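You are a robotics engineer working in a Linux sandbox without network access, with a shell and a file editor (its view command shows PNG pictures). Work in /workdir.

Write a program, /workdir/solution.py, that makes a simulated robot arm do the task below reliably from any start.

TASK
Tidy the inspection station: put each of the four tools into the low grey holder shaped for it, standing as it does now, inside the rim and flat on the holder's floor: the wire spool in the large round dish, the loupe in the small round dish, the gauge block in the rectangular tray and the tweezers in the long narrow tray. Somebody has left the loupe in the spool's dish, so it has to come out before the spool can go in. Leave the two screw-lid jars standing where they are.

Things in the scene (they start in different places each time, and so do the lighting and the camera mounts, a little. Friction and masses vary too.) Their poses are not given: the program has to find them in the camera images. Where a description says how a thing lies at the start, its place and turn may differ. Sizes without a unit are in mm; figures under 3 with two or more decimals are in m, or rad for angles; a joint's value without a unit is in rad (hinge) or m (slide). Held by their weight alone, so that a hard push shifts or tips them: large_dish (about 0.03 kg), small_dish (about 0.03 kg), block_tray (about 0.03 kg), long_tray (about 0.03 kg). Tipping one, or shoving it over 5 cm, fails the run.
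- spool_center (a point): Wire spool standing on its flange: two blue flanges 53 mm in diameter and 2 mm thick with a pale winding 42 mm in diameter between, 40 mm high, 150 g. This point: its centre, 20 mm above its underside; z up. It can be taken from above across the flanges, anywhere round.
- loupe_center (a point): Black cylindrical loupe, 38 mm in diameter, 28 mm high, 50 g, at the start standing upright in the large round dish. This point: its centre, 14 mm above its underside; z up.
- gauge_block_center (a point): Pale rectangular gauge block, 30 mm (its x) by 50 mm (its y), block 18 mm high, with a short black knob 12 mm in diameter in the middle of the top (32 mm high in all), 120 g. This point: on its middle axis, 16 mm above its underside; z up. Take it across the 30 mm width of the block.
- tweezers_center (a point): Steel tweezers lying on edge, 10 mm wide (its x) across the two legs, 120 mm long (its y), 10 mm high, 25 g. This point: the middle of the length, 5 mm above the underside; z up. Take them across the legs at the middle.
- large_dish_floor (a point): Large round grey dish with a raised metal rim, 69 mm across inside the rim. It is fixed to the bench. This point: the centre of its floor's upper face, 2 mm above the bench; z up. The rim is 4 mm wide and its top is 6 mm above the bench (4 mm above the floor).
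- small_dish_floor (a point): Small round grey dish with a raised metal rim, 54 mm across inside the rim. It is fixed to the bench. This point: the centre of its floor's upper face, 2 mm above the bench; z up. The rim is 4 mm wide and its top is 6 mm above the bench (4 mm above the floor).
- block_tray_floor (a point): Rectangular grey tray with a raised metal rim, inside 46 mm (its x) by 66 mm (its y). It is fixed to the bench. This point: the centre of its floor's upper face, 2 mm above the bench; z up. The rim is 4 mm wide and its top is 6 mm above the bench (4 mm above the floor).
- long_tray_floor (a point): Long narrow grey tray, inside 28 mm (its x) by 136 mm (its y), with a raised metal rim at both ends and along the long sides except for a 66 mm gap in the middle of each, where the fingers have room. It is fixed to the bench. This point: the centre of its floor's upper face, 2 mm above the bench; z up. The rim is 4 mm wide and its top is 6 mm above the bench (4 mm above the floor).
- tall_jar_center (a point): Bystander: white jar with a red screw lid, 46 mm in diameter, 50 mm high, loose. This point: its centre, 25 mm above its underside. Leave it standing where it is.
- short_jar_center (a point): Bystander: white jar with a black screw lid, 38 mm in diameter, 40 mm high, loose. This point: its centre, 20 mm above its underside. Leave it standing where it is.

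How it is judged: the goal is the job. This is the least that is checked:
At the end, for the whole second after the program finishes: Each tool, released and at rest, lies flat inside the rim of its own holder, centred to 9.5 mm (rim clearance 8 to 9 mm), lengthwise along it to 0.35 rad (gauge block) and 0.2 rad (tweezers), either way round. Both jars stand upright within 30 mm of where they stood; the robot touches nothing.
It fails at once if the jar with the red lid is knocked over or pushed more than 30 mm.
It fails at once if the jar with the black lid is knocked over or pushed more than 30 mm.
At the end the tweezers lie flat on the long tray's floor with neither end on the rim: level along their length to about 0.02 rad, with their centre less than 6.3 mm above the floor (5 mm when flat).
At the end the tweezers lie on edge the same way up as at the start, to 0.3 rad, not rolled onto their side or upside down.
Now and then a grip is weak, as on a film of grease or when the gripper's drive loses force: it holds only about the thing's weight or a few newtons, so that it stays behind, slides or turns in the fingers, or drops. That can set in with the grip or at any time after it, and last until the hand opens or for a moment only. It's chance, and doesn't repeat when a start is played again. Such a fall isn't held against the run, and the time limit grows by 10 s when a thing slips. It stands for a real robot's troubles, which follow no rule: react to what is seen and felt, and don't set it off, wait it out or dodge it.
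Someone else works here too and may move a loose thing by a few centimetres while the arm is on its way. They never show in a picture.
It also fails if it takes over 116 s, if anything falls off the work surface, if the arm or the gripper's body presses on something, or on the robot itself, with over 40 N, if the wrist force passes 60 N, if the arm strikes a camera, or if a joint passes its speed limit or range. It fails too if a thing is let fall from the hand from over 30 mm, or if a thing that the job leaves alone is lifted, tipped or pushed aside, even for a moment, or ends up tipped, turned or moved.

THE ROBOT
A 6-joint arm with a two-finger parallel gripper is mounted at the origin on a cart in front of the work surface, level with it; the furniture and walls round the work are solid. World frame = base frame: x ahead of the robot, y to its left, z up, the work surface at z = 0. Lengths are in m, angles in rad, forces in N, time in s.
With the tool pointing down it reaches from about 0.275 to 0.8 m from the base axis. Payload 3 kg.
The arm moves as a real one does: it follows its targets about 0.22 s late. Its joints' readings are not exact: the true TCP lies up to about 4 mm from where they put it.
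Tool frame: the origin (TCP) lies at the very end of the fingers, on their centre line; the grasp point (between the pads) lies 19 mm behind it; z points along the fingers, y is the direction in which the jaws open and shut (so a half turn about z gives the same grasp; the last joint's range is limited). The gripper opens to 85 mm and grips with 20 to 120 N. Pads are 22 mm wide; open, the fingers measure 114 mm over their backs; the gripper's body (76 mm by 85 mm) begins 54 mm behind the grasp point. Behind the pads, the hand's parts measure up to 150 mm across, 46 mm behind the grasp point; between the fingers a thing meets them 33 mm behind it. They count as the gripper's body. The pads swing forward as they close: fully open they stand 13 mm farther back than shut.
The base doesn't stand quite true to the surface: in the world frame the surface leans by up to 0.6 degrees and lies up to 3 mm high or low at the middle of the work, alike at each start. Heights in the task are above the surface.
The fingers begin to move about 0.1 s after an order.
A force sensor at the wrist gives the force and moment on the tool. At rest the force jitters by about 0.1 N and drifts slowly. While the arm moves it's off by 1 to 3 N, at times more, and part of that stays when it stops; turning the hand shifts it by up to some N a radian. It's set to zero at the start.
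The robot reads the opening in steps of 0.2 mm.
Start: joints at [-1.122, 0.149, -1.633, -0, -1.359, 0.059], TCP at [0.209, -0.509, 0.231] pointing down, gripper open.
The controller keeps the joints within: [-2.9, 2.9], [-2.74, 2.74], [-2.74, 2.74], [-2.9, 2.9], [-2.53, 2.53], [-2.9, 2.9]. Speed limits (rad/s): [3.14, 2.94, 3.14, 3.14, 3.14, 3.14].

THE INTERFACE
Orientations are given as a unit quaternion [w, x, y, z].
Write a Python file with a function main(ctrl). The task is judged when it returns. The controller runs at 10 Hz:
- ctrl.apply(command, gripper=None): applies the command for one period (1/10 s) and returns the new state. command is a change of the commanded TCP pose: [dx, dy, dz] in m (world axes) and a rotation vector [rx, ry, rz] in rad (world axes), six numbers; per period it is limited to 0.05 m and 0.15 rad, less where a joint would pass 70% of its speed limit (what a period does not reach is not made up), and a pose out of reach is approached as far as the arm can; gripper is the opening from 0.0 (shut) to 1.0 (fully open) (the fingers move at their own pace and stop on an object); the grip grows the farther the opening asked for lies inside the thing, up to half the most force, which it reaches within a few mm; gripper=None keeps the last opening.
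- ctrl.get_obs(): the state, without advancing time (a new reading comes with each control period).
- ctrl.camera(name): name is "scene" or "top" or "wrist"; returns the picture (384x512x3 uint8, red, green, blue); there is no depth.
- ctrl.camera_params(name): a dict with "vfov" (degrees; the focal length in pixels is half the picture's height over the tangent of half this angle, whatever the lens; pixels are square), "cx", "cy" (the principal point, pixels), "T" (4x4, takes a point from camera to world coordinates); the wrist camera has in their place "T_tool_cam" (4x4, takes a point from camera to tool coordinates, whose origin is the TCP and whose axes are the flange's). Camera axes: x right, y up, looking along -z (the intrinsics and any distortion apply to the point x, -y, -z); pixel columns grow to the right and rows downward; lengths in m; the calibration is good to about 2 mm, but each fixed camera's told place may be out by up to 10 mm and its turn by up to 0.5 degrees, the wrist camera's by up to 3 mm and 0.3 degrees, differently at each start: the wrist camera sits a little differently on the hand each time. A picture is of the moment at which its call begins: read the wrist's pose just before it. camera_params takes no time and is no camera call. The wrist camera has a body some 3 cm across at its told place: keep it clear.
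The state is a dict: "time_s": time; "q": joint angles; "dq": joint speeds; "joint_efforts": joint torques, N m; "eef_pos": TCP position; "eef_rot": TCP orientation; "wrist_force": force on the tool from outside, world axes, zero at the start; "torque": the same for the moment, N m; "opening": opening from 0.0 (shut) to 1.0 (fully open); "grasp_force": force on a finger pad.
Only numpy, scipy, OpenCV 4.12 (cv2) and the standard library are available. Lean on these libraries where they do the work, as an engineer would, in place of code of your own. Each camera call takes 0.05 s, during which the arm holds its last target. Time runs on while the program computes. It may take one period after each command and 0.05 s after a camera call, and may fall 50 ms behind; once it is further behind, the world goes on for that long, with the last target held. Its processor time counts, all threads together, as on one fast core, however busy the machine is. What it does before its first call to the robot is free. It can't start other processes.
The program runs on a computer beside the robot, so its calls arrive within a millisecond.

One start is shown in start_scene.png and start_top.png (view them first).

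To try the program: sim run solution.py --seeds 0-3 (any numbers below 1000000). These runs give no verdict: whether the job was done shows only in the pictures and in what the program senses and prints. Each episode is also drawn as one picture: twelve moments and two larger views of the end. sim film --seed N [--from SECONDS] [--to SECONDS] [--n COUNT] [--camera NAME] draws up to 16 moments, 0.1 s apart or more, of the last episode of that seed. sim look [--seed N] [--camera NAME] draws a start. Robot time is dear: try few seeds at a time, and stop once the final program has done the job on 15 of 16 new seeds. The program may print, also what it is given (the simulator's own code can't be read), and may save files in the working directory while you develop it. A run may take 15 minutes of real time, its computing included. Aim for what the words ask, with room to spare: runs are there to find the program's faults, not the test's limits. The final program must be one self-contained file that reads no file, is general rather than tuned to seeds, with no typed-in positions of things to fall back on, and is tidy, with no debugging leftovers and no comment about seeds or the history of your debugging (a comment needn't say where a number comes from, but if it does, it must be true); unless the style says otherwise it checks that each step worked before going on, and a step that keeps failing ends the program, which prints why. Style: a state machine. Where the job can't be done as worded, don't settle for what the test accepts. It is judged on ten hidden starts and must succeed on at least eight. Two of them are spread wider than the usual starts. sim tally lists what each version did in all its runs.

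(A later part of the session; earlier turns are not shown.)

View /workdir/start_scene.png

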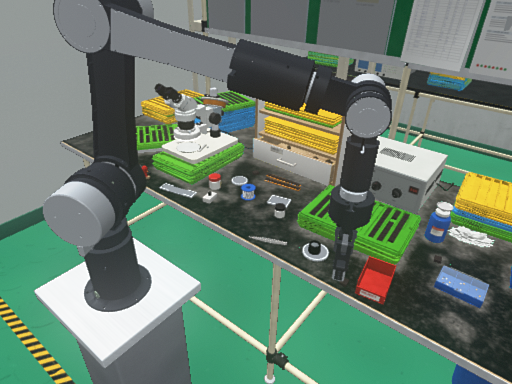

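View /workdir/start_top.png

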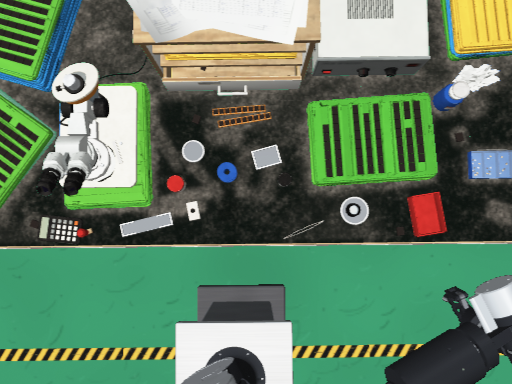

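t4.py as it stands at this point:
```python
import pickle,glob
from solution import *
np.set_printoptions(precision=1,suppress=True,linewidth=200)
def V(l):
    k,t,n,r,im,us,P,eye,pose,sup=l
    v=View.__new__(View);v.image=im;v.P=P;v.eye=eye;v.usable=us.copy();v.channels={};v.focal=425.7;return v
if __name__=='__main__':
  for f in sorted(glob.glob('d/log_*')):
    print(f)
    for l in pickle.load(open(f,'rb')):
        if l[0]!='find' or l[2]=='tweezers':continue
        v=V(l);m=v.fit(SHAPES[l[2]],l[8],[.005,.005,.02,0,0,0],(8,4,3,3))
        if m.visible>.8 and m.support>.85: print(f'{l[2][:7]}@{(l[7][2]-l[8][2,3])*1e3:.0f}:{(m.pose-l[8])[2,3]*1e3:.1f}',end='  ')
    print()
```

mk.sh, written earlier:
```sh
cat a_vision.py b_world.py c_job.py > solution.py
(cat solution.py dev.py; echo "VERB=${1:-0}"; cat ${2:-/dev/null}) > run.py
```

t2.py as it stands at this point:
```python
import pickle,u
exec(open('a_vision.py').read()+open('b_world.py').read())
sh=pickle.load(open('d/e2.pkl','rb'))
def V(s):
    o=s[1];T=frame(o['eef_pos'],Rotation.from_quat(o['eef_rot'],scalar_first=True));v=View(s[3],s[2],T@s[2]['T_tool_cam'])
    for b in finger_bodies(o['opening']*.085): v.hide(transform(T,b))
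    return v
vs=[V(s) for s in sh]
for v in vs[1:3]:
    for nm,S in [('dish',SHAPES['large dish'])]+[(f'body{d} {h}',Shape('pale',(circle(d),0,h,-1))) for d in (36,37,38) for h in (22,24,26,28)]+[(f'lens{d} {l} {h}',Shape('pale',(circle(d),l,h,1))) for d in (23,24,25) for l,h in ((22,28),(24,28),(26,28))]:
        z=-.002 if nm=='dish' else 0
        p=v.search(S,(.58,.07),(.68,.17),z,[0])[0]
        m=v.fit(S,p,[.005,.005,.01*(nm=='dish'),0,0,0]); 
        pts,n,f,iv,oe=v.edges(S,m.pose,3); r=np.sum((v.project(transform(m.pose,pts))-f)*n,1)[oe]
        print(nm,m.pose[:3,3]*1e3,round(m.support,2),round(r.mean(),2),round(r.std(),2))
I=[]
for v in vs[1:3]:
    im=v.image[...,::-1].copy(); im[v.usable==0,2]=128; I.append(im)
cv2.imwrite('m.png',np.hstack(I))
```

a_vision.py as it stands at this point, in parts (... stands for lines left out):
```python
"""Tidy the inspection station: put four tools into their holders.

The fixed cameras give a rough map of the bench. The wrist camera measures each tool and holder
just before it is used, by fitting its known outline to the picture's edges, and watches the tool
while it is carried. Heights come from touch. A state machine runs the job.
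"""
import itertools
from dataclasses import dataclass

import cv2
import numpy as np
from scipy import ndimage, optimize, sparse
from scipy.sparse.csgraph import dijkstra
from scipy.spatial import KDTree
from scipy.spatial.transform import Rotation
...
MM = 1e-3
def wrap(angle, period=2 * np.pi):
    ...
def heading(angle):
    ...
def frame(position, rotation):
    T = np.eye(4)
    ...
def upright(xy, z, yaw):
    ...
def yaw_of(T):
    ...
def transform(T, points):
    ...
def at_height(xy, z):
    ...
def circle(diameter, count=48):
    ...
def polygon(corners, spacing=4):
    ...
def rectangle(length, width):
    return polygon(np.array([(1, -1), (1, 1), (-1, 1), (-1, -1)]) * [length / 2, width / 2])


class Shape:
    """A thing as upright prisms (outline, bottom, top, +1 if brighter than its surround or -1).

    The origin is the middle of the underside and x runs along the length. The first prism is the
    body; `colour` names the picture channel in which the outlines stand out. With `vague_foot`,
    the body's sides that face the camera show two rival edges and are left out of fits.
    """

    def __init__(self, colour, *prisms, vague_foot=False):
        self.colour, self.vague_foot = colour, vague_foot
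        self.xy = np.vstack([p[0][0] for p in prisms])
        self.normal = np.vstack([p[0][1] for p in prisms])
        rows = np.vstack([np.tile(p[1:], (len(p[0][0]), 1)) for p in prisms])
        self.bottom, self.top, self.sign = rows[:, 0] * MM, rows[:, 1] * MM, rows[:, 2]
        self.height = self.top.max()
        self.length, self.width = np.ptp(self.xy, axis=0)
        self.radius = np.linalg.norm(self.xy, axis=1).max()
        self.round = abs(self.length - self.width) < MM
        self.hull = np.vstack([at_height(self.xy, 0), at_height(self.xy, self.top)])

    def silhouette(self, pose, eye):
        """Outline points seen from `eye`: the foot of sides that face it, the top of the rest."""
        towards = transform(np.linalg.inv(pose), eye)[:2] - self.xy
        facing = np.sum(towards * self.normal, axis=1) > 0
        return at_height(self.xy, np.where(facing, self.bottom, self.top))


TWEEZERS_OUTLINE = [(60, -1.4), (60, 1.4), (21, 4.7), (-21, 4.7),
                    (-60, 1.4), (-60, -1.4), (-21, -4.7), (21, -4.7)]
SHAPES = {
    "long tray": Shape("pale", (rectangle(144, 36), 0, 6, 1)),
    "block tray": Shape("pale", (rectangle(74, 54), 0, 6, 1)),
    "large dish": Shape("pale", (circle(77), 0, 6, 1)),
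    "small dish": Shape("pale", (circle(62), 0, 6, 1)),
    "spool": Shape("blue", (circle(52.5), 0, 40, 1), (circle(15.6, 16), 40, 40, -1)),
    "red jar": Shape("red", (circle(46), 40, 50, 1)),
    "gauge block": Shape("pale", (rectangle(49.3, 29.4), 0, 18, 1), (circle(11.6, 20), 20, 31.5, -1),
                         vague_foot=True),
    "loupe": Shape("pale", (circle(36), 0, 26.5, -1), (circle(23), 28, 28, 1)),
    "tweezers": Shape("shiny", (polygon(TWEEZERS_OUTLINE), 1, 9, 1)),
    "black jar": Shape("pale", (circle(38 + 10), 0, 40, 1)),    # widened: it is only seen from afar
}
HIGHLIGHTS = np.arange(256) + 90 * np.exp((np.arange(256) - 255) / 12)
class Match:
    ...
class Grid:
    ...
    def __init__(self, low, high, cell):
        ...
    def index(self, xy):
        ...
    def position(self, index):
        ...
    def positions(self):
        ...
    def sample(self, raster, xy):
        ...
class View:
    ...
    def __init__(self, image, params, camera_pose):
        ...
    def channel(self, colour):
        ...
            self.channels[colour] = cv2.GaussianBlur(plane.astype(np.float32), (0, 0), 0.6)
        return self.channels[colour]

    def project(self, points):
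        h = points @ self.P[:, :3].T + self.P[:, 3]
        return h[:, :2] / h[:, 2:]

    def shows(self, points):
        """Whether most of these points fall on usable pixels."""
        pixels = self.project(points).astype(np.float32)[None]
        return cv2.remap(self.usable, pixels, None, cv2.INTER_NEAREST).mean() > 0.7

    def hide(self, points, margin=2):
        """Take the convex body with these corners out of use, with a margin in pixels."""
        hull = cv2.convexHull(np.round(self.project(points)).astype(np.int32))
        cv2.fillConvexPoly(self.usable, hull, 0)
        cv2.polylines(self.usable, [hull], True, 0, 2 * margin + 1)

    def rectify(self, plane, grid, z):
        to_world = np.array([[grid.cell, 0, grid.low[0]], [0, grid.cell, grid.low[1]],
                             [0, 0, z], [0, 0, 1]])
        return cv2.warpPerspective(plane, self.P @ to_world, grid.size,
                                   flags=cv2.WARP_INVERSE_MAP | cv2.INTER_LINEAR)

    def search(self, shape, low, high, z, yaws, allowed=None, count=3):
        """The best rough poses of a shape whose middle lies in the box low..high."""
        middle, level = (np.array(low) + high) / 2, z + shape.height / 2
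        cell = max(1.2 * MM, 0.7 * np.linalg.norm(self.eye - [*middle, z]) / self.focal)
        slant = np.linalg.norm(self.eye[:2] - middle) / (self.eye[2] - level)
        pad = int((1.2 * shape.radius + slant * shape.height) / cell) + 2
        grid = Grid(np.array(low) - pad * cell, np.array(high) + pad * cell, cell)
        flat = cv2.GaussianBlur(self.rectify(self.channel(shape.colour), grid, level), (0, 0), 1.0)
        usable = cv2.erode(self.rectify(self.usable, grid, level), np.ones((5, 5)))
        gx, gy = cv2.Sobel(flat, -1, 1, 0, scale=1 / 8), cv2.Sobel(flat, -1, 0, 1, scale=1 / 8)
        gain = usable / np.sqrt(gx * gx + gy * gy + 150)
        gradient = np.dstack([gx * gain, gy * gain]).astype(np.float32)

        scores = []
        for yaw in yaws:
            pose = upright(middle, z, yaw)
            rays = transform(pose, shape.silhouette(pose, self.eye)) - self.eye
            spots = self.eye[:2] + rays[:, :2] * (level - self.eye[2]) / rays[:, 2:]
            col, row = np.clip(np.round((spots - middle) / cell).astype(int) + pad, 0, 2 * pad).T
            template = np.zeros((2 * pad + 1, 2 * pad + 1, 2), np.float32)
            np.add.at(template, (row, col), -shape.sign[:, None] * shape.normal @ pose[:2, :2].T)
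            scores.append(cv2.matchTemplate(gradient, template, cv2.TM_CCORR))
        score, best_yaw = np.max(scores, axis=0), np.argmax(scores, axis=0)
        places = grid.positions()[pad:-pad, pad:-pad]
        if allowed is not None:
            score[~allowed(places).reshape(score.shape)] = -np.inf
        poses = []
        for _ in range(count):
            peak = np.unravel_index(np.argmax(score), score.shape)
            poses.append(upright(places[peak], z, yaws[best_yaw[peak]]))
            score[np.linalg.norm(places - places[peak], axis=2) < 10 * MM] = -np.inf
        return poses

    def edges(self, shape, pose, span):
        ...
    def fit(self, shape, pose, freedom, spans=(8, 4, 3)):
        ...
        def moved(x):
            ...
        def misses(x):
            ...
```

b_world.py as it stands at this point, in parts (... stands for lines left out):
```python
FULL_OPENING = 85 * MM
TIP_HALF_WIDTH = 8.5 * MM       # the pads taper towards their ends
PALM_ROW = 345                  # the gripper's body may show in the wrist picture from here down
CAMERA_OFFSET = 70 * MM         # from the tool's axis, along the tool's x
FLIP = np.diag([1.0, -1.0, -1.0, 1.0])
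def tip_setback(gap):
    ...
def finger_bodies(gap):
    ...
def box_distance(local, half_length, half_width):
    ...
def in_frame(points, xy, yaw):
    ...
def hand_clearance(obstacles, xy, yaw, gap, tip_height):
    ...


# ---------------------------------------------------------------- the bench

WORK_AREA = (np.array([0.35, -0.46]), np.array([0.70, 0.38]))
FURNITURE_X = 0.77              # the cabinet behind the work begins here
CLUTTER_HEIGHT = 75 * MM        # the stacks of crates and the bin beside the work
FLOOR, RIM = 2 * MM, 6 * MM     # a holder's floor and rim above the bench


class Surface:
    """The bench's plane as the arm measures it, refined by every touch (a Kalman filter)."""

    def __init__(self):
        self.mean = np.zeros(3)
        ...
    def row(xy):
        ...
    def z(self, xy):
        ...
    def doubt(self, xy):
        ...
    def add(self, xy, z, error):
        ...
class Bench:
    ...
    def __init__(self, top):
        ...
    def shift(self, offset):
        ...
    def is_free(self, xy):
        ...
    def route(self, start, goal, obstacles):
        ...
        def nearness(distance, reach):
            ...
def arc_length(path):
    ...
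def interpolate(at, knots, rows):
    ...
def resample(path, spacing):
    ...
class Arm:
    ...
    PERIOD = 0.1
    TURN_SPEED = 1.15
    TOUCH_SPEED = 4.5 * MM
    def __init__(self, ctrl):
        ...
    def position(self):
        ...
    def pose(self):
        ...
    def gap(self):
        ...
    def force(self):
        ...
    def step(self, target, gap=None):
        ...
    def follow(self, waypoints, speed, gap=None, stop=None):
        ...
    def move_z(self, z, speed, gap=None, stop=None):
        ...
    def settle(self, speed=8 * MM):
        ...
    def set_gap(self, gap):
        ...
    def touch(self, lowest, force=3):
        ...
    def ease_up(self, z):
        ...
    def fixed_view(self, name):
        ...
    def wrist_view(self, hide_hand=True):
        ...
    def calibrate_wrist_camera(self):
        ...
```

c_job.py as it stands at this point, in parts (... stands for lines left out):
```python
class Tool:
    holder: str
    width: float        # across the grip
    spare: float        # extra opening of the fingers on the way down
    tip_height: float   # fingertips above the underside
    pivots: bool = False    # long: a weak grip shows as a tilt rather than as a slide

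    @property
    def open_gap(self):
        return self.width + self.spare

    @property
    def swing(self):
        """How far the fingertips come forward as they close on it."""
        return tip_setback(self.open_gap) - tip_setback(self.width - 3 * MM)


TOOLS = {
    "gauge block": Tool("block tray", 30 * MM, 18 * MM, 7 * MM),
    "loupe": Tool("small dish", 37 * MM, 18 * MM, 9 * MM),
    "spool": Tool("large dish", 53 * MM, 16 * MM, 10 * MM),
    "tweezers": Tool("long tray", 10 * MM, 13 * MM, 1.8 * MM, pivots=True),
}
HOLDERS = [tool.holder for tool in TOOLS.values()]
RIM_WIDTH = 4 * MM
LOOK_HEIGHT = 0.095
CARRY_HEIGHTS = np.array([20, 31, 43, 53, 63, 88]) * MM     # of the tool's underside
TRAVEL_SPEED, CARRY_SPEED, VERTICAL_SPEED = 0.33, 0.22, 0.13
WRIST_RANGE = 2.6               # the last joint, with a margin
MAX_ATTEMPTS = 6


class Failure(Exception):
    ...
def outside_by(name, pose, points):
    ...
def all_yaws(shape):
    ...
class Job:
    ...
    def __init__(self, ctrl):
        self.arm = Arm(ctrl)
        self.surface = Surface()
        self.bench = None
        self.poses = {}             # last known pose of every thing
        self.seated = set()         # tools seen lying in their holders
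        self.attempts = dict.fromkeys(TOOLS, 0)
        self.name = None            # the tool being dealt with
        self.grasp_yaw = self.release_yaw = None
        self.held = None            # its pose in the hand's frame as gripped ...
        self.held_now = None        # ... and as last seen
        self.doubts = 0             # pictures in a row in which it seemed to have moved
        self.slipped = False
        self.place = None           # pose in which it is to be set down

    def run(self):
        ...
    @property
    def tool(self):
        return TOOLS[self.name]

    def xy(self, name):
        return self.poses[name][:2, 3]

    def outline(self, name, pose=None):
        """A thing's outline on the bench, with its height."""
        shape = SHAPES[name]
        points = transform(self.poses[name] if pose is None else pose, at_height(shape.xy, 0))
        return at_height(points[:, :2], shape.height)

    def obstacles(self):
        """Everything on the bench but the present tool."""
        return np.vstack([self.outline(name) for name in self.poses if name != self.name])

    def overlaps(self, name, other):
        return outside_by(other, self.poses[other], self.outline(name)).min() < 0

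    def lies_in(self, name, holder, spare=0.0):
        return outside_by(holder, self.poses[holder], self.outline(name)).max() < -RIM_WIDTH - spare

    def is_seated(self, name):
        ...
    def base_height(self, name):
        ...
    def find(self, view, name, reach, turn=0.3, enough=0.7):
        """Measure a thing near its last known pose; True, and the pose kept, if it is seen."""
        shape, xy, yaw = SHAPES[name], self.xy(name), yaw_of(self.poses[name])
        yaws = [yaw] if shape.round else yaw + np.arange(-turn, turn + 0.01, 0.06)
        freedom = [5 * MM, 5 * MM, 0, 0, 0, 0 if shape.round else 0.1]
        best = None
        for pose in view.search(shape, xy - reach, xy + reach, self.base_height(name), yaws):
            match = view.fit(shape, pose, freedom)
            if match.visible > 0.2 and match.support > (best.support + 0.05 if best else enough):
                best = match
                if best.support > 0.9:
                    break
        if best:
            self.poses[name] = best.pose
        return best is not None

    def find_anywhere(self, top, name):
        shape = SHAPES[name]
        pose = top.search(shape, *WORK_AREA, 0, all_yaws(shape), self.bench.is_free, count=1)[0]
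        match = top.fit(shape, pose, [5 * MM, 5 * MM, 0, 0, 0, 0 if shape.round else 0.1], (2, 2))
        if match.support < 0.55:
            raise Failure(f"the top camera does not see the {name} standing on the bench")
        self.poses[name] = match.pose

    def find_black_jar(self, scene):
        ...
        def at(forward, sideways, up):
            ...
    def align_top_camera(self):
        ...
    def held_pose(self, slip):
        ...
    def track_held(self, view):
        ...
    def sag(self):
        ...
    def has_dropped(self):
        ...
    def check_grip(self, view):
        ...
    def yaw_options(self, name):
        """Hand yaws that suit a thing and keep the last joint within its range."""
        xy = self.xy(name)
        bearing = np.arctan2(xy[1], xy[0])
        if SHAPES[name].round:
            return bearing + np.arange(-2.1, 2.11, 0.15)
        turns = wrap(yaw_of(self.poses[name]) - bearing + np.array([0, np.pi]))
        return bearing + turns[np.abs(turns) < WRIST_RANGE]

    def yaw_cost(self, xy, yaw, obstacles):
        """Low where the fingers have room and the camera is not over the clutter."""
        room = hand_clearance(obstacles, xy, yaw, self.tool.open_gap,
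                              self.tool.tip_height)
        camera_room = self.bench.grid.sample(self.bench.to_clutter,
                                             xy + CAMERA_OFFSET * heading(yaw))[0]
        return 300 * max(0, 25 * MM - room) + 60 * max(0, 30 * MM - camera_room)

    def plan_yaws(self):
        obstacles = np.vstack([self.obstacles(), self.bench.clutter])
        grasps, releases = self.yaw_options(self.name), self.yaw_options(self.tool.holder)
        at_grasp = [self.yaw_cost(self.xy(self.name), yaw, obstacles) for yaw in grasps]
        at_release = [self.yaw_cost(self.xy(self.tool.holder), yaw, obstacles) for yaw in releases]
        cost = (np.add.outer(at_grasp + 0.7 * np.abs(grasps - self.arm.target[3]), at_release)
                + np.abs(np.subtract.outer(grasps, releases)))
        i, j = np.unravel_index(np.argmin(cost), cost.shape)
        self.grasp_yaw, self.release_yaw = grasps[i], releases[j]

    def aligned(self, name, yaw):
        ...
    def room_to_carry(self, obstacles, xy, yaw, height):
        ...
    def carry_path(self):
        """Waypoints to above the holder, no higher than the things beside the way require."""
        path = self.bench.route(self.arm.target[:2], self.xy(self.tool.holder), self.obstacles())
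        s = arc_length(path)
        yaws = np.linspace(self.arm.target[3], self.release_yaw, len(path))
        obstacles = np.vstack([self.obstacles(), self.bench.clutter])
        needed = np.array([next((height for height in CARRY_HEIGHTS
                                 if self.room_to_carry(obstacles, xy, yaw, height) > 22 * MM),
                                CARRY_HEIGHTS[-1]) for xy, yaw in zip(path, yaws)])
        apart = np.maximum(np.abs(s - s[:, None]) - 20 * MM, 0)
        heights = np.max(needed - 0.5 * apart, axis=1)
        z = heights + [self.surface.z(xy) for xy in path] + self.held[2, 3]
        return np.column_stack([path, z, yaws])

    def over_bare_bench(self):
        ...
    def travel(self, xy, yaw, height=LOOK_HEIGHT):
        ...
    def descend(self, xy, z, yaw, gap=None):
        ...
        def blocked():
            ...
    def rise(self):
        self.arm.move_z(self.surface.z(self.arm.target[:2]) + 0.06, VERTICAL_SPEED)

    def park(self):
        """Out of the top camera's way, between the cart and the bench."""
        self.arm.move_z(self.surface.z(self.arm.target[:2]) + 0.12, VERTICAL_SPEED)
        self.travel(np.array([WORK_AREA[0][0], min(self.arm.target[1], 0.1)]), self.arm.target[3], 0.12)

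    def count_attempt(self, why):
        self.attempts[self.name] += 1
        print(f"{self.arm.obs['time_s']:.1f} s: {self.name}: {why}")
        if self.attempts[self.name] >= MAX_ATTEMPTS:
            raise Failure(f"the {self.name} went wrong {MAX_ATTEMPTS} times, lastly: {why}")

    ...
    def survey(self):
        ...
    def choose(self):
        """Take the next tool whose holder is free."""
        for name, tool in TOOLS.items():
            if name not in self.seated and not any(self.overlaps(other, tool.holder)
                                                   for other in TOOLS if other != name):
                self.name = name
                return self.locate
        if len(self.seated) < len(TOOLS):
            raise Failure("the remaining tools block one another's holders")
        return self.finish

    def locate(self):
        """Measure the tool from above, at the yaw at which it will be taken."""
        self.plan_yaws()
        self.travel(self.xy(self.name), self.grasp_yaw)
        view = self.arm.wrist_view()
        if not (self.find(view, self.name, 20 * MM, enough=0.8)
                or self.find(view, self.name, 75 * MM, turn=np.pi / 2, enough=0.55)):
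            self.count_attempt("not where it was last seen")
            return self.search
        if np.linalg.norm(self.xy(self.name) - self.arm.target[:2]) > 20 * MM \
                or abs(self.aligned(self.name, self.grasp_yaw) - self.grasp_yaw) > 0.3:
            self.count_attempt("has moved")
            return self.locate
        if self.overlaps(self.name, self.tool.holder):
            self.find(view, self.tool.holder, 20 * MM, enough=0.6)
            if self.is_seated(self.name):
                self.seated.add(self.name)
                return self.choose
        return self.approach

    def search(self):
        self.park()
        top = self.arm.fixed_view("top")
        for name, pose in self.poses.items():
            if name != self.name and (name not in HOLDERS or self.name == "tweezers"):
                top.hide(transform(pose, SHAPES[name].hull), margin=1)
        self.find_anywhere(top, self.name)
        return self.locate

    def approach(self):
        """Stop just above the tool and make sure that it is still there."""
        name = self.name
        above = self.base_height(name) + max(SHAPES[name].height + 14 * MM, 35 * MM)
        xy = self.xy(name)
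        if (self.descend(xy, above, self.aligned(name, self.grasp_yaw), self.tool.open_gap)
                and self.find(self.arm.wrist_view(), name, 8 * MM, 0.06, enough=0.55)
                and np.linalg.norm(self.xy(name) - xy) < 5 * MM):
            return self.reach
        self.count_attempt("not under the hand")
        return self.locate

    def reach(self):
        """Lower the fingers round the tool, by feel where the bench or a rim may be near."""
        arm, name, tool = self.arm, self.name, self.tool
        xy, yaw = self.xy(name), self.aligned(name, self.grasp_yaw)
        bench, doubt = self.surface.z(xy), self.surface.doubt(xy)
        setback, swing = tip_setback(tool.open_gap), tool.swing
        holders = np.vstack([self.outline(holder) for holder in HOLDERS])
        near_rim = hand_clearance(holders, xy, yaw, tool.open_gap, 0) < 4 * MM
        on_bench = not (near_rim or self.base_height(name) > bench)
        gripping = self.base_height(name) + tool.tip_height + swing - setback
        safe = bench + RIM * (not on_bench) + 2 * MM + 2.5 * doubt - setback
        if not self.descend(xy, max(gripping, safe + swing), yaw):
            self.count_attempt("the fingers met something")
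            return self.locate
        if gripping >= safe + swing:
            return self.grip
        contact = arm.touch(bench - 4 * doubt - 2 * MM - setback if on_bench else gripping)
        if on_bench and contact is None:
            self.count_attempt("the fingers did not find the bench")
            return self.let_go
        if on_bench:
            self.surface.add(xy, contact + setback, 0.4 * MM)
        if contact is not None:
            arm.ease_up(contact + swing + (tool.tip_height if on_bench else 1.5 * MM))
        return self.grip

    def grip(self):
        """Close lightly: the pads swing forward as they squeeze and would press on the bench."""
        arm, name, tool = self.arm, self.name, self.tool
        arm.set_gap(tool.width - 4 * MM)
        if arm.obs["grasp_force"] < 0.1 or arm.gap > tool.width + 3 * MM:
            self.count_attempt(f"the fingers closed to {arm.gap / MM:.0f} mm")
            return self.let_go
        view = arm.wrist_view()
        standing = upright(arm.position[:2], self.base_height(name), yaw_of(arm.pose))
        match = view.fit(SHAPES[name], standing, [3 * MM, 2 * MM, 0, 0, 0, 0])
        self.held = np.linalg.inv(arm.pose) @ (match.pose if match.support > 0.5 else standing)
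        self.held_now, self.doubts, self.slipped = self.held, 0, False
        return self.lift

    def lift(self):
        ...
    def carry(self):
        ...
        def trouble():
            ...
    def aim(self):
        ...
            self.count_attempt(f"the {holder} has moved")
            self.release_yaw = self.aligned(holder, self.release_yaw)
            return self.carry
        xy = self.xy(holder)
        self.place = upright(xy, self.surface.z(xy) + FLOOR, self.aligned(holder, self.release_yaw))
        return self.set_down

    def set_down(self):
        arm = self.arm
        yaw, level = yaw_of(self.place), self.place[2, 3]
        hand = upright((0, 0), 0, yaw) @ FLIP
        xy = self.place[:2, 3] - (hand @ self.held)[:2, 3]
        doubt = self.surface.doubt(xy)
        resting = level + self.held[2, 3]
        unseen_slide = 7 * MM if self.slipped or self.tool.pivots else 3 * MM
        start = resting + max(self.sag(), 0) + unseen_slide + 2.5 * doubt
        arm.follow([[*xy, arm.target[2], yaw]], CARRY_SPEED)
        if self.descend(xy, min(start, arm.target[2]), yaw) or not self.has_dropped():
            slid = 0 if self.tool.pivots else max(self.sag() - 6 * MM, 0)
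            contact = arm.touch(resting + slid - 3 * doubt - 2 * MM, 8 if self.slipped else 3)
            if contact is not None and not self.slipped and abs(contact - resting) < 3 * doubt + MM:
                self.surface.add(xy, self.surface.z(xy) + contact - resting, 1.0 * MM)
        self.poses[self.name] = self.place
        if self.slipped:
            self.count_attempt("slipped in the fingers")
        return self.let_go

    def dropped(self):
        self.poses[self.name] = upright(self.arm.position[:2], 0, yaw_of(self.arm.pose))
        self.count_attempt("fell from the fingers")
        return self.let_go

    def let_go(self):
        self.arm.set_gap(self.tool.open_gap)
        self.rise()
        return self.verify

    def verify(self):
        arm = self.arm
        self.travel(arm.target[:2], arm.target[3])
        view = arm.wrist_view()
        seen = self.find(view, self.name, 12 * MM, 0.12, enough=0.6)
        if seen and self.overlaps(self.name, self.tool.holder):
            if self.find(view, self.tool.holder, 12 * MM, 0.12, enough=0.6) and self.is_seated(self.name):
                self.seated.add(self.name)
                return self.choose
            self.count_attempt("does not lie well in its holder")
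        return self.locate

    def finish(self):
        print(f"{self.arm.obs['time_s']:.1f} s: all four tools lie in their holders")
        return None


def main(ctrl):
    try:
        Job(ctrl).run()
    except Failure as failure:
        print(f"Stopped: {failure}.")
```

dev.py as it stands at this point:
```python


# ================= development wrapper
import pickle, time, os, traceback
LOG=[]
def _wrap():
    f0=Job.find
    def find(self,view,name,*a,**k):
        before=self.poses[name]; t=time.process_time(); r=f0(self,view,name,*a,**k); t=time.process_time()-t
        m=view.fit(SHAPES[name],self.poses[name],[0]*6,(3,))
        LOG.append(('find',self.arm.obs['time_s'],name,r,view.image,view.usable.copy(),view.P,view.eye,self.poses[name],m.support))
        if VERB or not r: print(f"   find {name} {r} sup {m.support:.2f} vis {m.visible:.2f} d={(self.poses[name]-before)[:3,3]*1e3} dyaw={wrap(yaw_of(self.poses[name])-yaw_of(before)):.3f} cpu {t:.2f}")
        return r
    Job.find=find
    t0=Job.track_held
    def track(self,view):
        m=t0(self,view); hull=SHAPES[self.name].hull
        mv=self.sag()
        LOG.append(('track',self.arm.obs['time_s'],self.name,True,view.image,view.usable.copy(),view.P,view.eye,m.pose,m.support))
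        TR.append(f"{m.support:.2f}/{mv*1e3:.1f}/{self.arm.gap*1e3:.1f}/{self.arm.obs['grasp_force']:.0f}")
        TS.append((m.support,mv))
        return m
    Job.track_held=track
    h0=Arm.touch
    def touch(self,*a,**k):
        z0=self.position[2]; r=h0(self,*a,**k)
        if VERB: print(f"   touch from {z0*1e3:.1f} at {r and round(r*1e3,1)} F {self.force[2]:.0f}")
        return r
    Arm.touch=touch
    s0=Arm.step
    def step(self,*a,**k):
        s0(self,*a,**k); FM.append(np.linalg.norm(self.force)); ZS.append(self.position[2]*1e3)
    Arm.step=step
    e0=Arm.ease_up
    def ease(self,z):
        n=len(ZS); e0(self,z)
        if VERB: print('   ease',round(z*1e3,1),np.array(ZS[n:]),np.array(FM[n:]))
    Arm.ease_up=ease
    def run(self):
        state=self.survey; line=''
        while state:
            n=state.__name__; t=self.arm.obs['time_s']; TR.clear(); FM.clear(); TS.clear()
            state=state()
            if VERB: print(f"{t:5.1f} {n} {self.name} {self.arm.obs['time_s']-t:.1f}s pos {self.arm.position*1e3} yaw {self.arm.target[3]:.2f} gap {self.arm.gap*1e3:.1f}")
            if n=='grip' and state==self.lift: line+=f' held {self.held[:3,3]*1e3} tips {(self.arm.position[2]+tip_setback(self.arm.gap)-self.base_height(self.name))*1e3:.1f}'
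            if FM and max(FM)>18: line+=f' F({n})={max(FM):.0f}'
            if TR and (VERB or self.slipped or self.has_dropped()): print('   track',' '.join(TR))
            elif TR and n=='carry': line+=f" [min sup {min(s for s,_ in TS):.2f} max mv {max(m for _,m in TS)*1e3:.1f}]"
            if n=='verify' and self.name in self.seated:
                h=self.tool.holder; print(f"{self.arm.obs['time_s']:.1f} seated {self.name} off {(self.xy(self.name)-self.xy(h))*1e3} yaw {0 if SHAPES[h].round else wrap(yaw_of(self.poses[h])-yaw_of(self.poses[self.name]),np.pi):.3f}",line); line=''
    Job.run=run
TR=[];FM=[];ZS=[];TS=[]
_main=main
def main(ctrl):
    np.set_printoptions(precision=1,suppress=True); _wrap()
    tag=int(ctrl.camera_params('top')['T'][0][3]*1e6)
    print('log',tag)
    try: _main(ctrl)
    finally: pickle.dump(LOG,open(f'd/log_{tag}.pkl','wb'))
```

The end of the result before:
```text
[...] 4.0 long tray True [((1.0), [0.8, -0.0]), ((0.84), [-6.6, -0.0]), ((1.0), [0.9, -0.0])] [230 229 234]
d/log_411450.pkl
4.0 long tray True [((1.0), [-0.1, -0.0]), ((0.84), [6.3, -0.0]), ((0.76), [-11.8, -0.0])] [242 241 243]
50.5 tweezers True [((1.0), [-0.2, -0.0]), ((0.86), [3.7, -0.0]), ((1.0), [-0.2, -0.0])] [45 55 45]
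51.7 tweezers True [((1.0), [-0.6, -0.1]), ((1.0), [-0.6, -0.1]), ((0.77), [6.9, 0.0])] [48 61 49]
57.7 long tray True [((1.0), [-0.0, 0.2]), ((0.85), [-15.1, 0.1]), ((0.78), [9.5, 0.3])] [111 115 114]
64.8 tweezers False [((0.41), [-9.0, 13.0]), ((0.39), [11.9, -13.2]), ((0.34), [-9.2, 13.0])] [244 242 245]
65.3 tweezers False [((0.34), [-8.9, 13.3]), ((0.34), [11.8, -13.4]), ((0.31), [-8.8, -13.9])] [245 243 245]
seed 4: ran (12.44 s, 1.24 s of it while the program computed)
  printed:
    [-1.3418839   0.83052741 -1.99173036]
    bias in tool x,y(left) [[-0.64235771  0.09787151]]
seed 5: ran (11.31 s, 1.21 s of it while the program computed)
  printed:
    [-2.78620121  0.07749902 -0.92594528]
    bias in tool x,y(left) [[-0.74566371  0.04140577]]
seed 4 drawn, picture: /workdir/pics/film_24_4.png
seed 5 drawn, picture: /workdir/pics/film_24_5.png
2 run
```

```bash
cd /workdir; cat > t7.py <<'E'
from t4 import *
out=[]
for tag,t in ((396667,47.6),(396667,48.7),(396667,52.8),(250928,55.2),(250928,56.4),(250928,60.4),(250928,69.9),(411450,51.7)):
    l=min([l for l in pickle.load(open(f'd/log_{tag}.pkl','rb')) if l[2]=='tweezers'],key=lambda l:abs(l[1]-t))
    v=V(l);S=SHAPES['tweezers']
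    b=cv2.resize(l[4][40:384,220:285,::-1],None,fx=3.5,fy=3.5,interpolation=cv2.INTER_CUBIC)
    for p in v.project(transform(l[8],S.silhouette(l[8],v.eye))): cv2.circle(b,tuple(int(x) for x in (p+.5-(220,40))*3.5),1,(0,0,255),-1)
    out.append(b)
cv2.imwrite('m.png',np.hstack(out))
E
python3 t7.py
```

View /workdir/m.png

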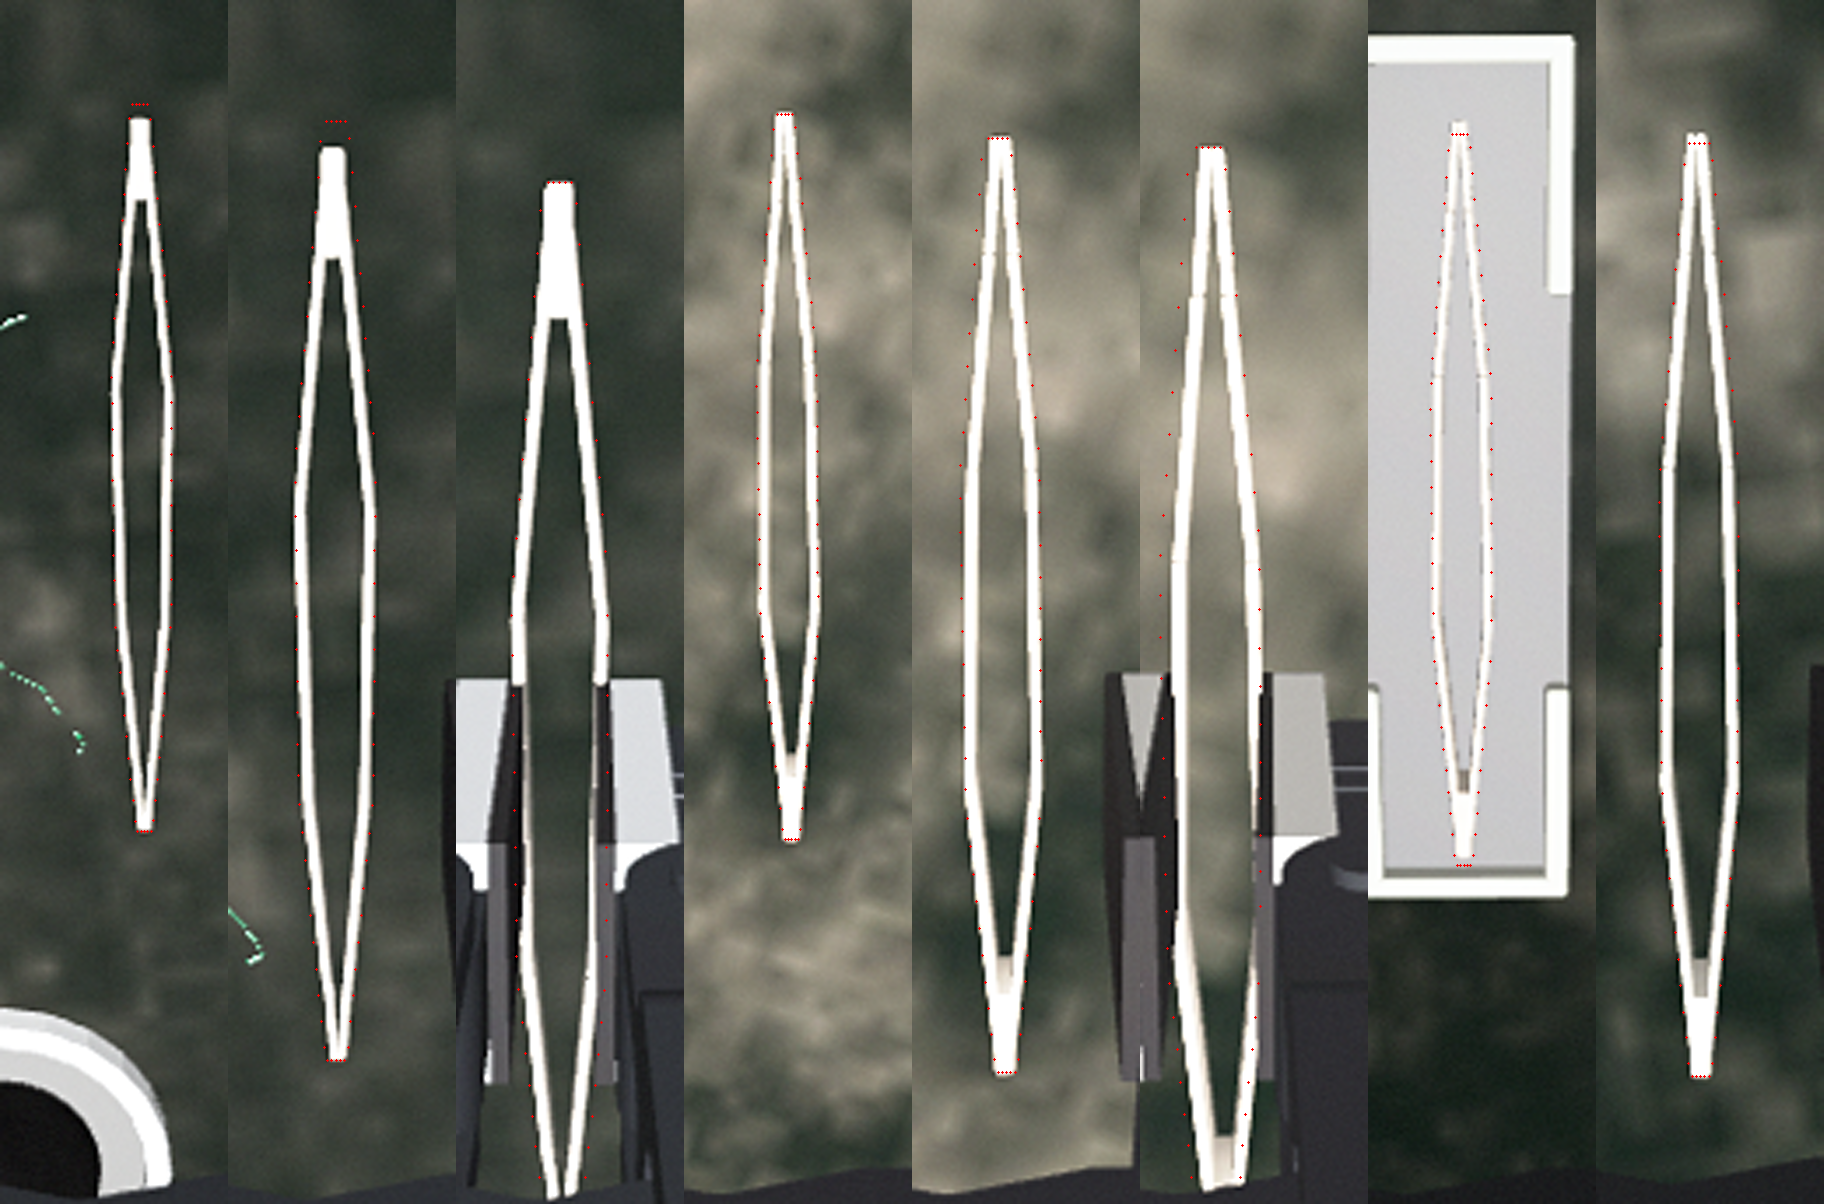

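```bash
cd /workdir; python3 - <<'E'
def sub(s,a,b):
    assert a in s, a
    return s.replace(a,b)
s=open('a_vision.py').read()
s=sub(s,"(polygon(TWEEZERS_OUTLINE), 1, 9, 1)","(polygon(TWEEZERS_OUTLINE), 2, 7.5, 1)")
s=sub(s,'''    def rectify(''','''    def without_rims(self, rims):
        """A copy with bands along these closed lines, each as wide as a rim, out of use."""
        view = copy.copy(self)
        view.usable = self.usable.copy()
        for rim in rims:
            width = RIM_WIDTH * self.focal / np.linalg.norm(self.eye - rim.mean(axis=0))
            cv2.polylines(view.usable, [np.round(self.project(rim)).astype(np.int32)], True, 0,
                          round(width) + 3)
        return view

    def rectify(''')
s=sub(s,"import itertools","import copy\nimport itertools")
s=sub(s,"MM = 1e-3\n","MM = 1e-3\nFLOOR, RIM, RIM_WIDTH = 2 * MM, 6 * MM, 4 * MM     # of a holder; heights above the bench\n")
s=sub(s,'''    def silhouette(''','''    def grown(self, margin):
        return self.xy + margin * self.normal

    def silhouette(''')
open('a_vision.py','w').write(s)

s=open('b_world.py').read()
s=sub(s,"FLOOR, RIM = 2 * MM, 6 * MM     # a holder's floor and rim above the bench\n","")
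s=sub(s,"8.5 * MM ","9.2 * MM ")
open('b_world.py','w').write(s)

s=open('c_job.py').read()
s=sub(s,"RIM_WIDTH = 4 * MM\n","")
a=s.index("\n    @property\n    def open_gap"); b=s.index("\n\nTOOLS =")
s=s[:a]+s[b:]
s=sub(s,"        self.held = None ","        self.open_gap = None        # of the fingers round it\n        self.held = None ")
s=sub(s,'''        room = hand_clearance(obstacles, xy, yaw, self.tool.open_gap,
                              self.tool.tip_height)''','''        tool = self.tool
        room = hand_clearance(obstacles, xy, yaw, tool.width + tool.spare, tool.tip_height)''')
s=sub(s,"self.tool.open_gap","self.open_gap")
s=sub(s,"tool.open_gap","self.open_gap")
s=sub(s,"setback, swing = tip_setback(self.open_gap), tool.swing","setback = tip_setback(self.open_gap)\n        swing = setback - tip_setback(tool.width - 2 * MM)      # of the fingertips as they close")
a=s.index("    def outline("); b=s.index("    def overlaps")
s=s[:a]+'''    def outline(self, name, pose=None, margin=0.0):
        """A thing's outline on the bench, with its height."""
        shape = SHAPES[name]
        points = transform(self.poses[name] if pose is None else pose,
                           at_height(shape.grown(margin), 0))
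        return at_height(points[:, :2], shape.height)

    def obstacles(self, wary=False):
        """Everything but the present tool; if `wary`, with room for loose things to be moved."""
        loose = [name for name in self.poses if name not in HOLDERS and name not in self.seated]
        return np.vstack([self.outline(name, margin=18 * MM * (wary and name in loose))
                          for name in self.poses if name != self.name])

'''+s[b:]
s=sub(s,'''        obstacles = np.vstack([self.obstacles(), self.bench.clutter])
        needed''','''        obstacles = np.vstack([self.obstacles(), self.obstacles(wary=True), self.bench.clutter])
        needed''')
s=sub(s,'''        best = None
        for pose in view.search(shape, xy - reach, xy + reach, self.base_height(name), yaws):
''','''        if shape.colour == "shiny":
            view = view.without_rims([
                transform(self.poses[holder], at_height(SHAPES[holder].grown(-RIM_WIDTH / 2), RIM))
                for holder in HOLDERS])
        best, allowed = None, self.bench.is_on if name in TOOLS else None
        for pose in view.search(shape, xy - reach, xy + reach, self.base_height(name), yaws, allowed):
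''')
s=sub(s,"self.bench.is_on if name in TOOLS else None","self.bench.is_free if name == \"tweezers\" else None")
s=sub(s,"match.support < 0.55:\n            raise",'match.support < (0.75 if name == "tweezers" else 0.55):\n            raise')
a=s.index("    def locate("); b=s.index("    def search(")
s=s[:a]+'''    def locate(self):
        """Measure the tool from above, at the yaw at which it will be taken."""
        name, holder = self.name, self.tool.holder
        self.plan_yaws()
        self.travel(self.xy(name), self.grasp_yaw)
        view = self.arm.wrist_view()
        for other in [*HOLDERS, "red jar", *TOOLS]:
            if other != name and view.shows(transform(self.poses[other], SHAPES[other].hull)):
                self.find(view, other, 40 * MM, turn=0.12, enough=0.85)
        if not (self.find(view, name, 20 * MM, enough=0.85)
                or self.find(view, name, 75 * MM, turn=np.pi / 2, enough=0.6)):
            self.count_attempt("not where it was last seen")
            return self.search
        if (np.linalg.norm(self.xy(name) - self.arm.target[:2]) > 20 * MM
                or abs(self.aligned(name, self.grasp_yaw) - self.grasp_yaw) > 0.3):
            self.count_attempt("has moved")
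            return self.locate
        if self.overlaps(name, holder) and self.find(view, holder, 20 * MM, enough=0.6):
            if self.is_seated(name):
                self.seated.add(name)
                return self.choose
        return self.approach

'''+s[b:]
s=sub(s,'''        xy = self.xy(name)
        if (self.descend(xy, above, self.aligned(name, self.grasp_yaw), self.open_gap)
''','''        xy, yaw = self.xy(name), self.aligned(name, self.grasp_yaw)
        room = hand_clearance(self.obstacles(), xy, yaw, tool.width, tool.tip_height + RIM)
        self.open_gap = tool.width + np.clip(2 * (room - 3 * MM), 8 * MM, tool.spare)
        if (self.descend(xy, above, yaw, self.open_gap)
''')
s=sub(s,'''        name = self.name
        above''','''        name, tool = self.name, self.tool
        above''')
s=sub(s,"[3 * MM, 2 * MM, 0, 0, 0, 0])","[3 * MM, 2 * MM, 0, 0, 0, 0], (12, 6, 3))")
a=s.index("    def set_down("); b=s.index("    def dropped(")
s=s[:a]+'''    def set_down(self):
        """Lower the tool onto its place, the last millimetres by feel."""
        arm = self.arm
        yaw, level = yaw_of(self.place), self.place[2, 3]
        xy = self.place[:2, 3] - (upright((0, 0), 0, yaw) @ FLIP @ self.held)[:2, 3]
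        doubt, resting, sag = self.surface.doubt(xy), level + self.held[2, 3], max(self.sag(), 0)
        unseen_slide = 7 * MM if self.slipped or self.tool.pivots else 3 * MM
        start = resting + sag + unseen_slide + 2.5 * doubt
        lowest = resting - 3 * doubt - 2 * MM + (0 if self.tool.pivots else max(sag - 6 * MM, 0))
        arm.follow([[*xy, arm.target[2], yaw]], CARRY_SPEED)
        self.descend(xy, min(start, arm.target[2]), yaw)
        if self.has_dropped():
            return self.dropped
        contact = arm.touch(lowest, 8 if self.slipped else 3)
        self.felt_floor = (contact is not None and not self.slipped and not self.has_dropped()
                           and abs(contact - resting) < 3 * doubt + MM)
        if self.felt_floor:
            self.surface.add(xy, self.surface.z(xy) + contact - resting, 1.0 * MM)
        if self.slipped:
            self.count_attempt("slipped in the fingers")
        self.poses[self.name] = self.place
        return self.let_go

'''+s[b:]
s=sub(s,"        self.place = None ","        self.felt_floor = False     # it was set down at the height expected\n        self.place = None ")
s=sub(s,"        name, tool = self.name, self.tool\n        above","        name, tool = self.name, self.tool\n        self.felt_floor = False\n        above")
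a=s.index("    def verify("); b=s.index("\n\ndef main")
s=s[:a]+'''    def verify(self):
        """Look at the tool just let go."""
        name, holder = self.name, self.tool.holder
        self.travel(self.arm.target[:2], self.arm.target[3])
        view = self.arm.wrist_view()
        if not (self.overlaps(name, holder) and self.find(view, holder, 12 * MM, 0.12, enough=0.6)):
            return self.locate
        if not self.find(view, name, 12 * MM, 0.12, enough=0.6):
            floor = transform(self.poses[holder], at_height(SHAPES[holder].grown(-7 * MM), FLOOR))
            if not (self.felt_floor and np.median(view.sample("pale", floor)) > 243):
                return self.locate
            print(f"The {holder} glares too much to see the {name}; it was felt to land flat in it.")
        if not self.is_seated(name):
            self.count_attempt("does not lie well in its holder")
            return self.locate
        self.seated.add(name)
        return self.choose

    def review(self):
        """Step back and make sure that the tools placed earlier are still in their holders."""
        self.park()
        top = self.arm.fixed_view("top")
        for name in TOOLS:
            if name != self.name and name not in self.reviewed and name != "tweezers":
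                self.reviewed.add(name)
                match = top.fit(SHAPES[name], self.poses[name], [5 * MM, 5 * MM, 0, 0, 0, 0], (3, 2))
                if match.support < 0.6:
                    self.seated.discard(name)
        if len(self.seated) < len(TOOLS):
            return self.choose
        print(f"{self.arm.obs['time_s']:.1f} s: all four tools lie in their holders")
        return None
'''+s[b:]
s=sub(s,"return self.finish","return self.review")
s=sub(s,"        self.attempts =","        self.reviewed = set()       # and checked once more at the end\n        self.attempts =")
a=s.index("        self.arm.move_z(self.surface.z(self.arm.target[:2]) + 0.12"); b=s.index("    def count_attempt")
s=s[:a]+'''        xy = np.array([0.31, np.clip(self.arm.target[1], -0.3, 0.1)])
        self.travel(xy, np.clip(self.arm.target[3], -1.6, 1.6), 0.12)

'''+s[b:]
open('c_job.py','w').write(s)
s=open('a_vision.py').read()
s=sub(s,'''    def shows(''','''    def sample(self, colour, points):
        return ndimage.map_coordinates(self.channel(colour), self.project(points).T[::-1], order=1)

    def shows(''')
open('a_vision.py','w').write(s)
s=open('dev.py').read()
s=sub(s,"if VERB or not r:","if VERB or not r and name==self.name:")
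s=sub(s,"max(FM)>18","max(FM)>24")
s=sub(s,"            if n=='verify' and","            if n=='review' and state: print('REVIEW unseated',set(TOOLS)-self.seated)\n            if n=='verify' and")
open('dev.py','w').write(s)
E
rm d/log_*; sh mk.sh 0; sim run run.py --seeds 2-5
```

```text
seed 2: ran (70.48 s, 1.18 s of it while the program computed)
  peaks (forces smoothed over 0.04 s; joint_speed as a share of its limit): {'wrist_N': 23.07, 'joint_speed': 0.35}; upsets: ['spool was moved 19 mm at 4.6 s']
  printed:
    log 396667
    21.4 seated gauge block off [-0.4 -1.1] yaw 0.003  held [0.9 0.  7.6] tips 7.9 [min sup 1.00 max mv 0.3]
    34.7 seated loupe off [-0.  -0.4] yaw 0.000  held [ 0.4 -0.   9. ] tips 9.9 [min sup 0.83 max mv 0.7]
    46.0 seated spool off [ 0.  -0.1] yaw 0.000  held [0.  0.  7.6] tips 10.6 [min sup 1.00 max mv 1.0]
       track 1.00/12.4/0.0/0 1.00/12.9/0.0/0
    53.3 s: tweezers: fell from the fingers
    67.6 seated tweezers off [-0.2 -0.4] yaw 0.007  held [-0.5  0.   2.9] tips 2.6 held [-0.2  0.1  3. ] tips 2.7 [min sup 1.00 max mv 0.8]
    69.1 s: all four tools lie in their holders
seed 3: ran (74.34 s, 3.99 s of it while the program computed)
  peaks (forces smoothed over 0.04 s; joint_speed as a share of its limit): {'wrist_N': 25.84, 'joint_speed': 0.41}; upsets: ['spool was moved 25 mm at 14.5 s']
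  printed:
    log 411450
    23.1 seated gauge block off [-0.3 -1.9] yaw -0.001  held [-0.7  0.1  7.3] tips 7.6 [min sup 1.00 max mv 0.2]
    35.3 seated loupe off [-1.2 -0.7] yaw 0.000  held [0.2 0.  9. ] tips 9.9 F(grip)=26 F(lift)=26 [min sup 0.72 max mv 1.1]
    37.5 s: spool: has moved
    48.3 seated spool off [-0.1 -0.9] yaw 0.000  held [ 0.1 -0.   7.7] tips 10.7 [min sup 1.00 max mv 0.9]
       find tweezers False sup 0.19 vis 1.00 d=[0. 0. 0.] dyaw=0.000 cpu 0.04
       find tweezers False sup 0.19 vis 1.00 d=[0. 0. 0.] dyaw=0.000 cpu 0.19
    49.8 s: tweezers: not where it was last seen
       find tweezers False sup 0.29 vis 1.00 d=[0. 0. 0.] dyaw=0.000 cpu 0.04
       find tweezers False sup 0.29 vis 1.00 d=[0. 0. 0.] dyaw=0.000 cpu 0.20
    54.3 s: tweezers: not where it was last seen
       find tweezers False sup 0.29 vis 1.00 d=[0. 0. 0.] dyaw=0.000 cpu 0.04
       find tweezers False sup 0.29 vis 1.00 d=[0. 0. 0.] dyaw=0.000 cpu 0.20
    59.0 s: tweezers: not where it was last seen
       find tweezers False sup 0.27 vis 1.00 d=[0. 0. 0.] dyaw=0.000 cpu 0.04
       find tweezers False sup 0.27 vis 1.00 d=[0. 0. 0.] dyaw=0.000 cpu 0.19
    63.6 s: tweezers: not where it was last seen
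       find tweezers False sup 0.29 vis 1.00 d=[0. 0. 0.] dyaw=0.000 cpu 0.04
       find tweezers False sup 0.29 vis 1.00 d=[0. 0. 0.] dyaw=0.000 cpu 0.19
    68.2 s: tweezers: not where it was last seen
       find tweezers False sup 0.27 vis 1.00 d=[0. 0. 0.] dyaw=0.000 cpu 0.04
       find tweezers False sup 0.27 vis 1.00 d=[0. 0. 0.] dyaw=0.000 cpu 0.21
    72.8 s: tweezers: not where it was last seen
    Stopped: the tweezers went wrong 6 times, lastly: not where it was last seen.
seed 4: ran (68.0 s, 1.25 s of it while the program computed)
  peaks (forces smoothed over 0.04 s; joint_speed as a share of its limit): {'wrist_N': 19.7, 'joint_speed': 0.32}
  printed:
    log 409578
    21.9 seated gauge block off [-0.2 -1.5] yaw 0.001  held [1.  0.1 7.1] tips 7.5 [min sup 0.96 max mv 0.2]
    35.9 seated loupe off [-0.1 -1. ] yaw 0.000  held [1.1 0.1 9.1] tips 9.9 [min sup 0.81 max mv 0.8]
    48.0 seated spool off [-0.  -0.8] yaw 0.000  held [0.2 0.  7.7] tips 10.7 [min sup 1.00 max mv 0.9]
    64.9 seated tweezers off [0.1 0.4] yaw -0.002  held [1.2 0.  3.5] tips 3.2 [min sup 0.00 max mv 2.4]
    66.7 s: all four tools lie in their holders
seed 5: ran (70.73 s, 1.18 s of it while the program computed)
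  peaks (forces smoothed over 0.04 s; joint_speed as a share of its limit): {'wrist_N': 29.92, 'joint_speed': 0.37}
  printed:
    log 384236
       track 1.00/17.5/18.0/0 1.00/17.4/18.0/0
    13.3 s: gauge block: fell from the fingers
    25.8 seated gauge block off [-0.4 -0.6] yaw 0.004  held [0.5 0.1 7.3] tips 7.7 held [-0.1  0.1  7.7] tips 8.0 F(grip)=25 F(lift)=25 [min sup 1.00 max mv 0.3]
    40.6 seated loupe off [-0.4 -0.9] yaw 0.000  held [0.3 0.1 7. ] tips 7.9 F(grip)=30 F(lift)=30 [min sup 0.82 max mv 0.9]
    52.1 seated spool off [ 0.  -0.3] yaw 0.000  held [-0.1 -0.   7.6] tips 10.6 F(grip)=26 F(lift)=26 [min sup 1.00 max mv 0.7]
    68.1 seated tweezers off [-0.  -4.2] yaw 0.008  held [1.6 0.1 4.1] tips 3.8 [min sup 0.00 max mv 7.5]
    69.4 s: all four tools lie in their holders
seed 2 drawn, picture: /workdir/pics/film_28_2.png
seed 3 drawn, picture: /workdir/pics/film_28_3.png
seed 4 drawn, picture: /workdir/pics/film_28_4.png
seed 5 drawn, picture: /workdir/pics/film_28_5.png
4 run
```

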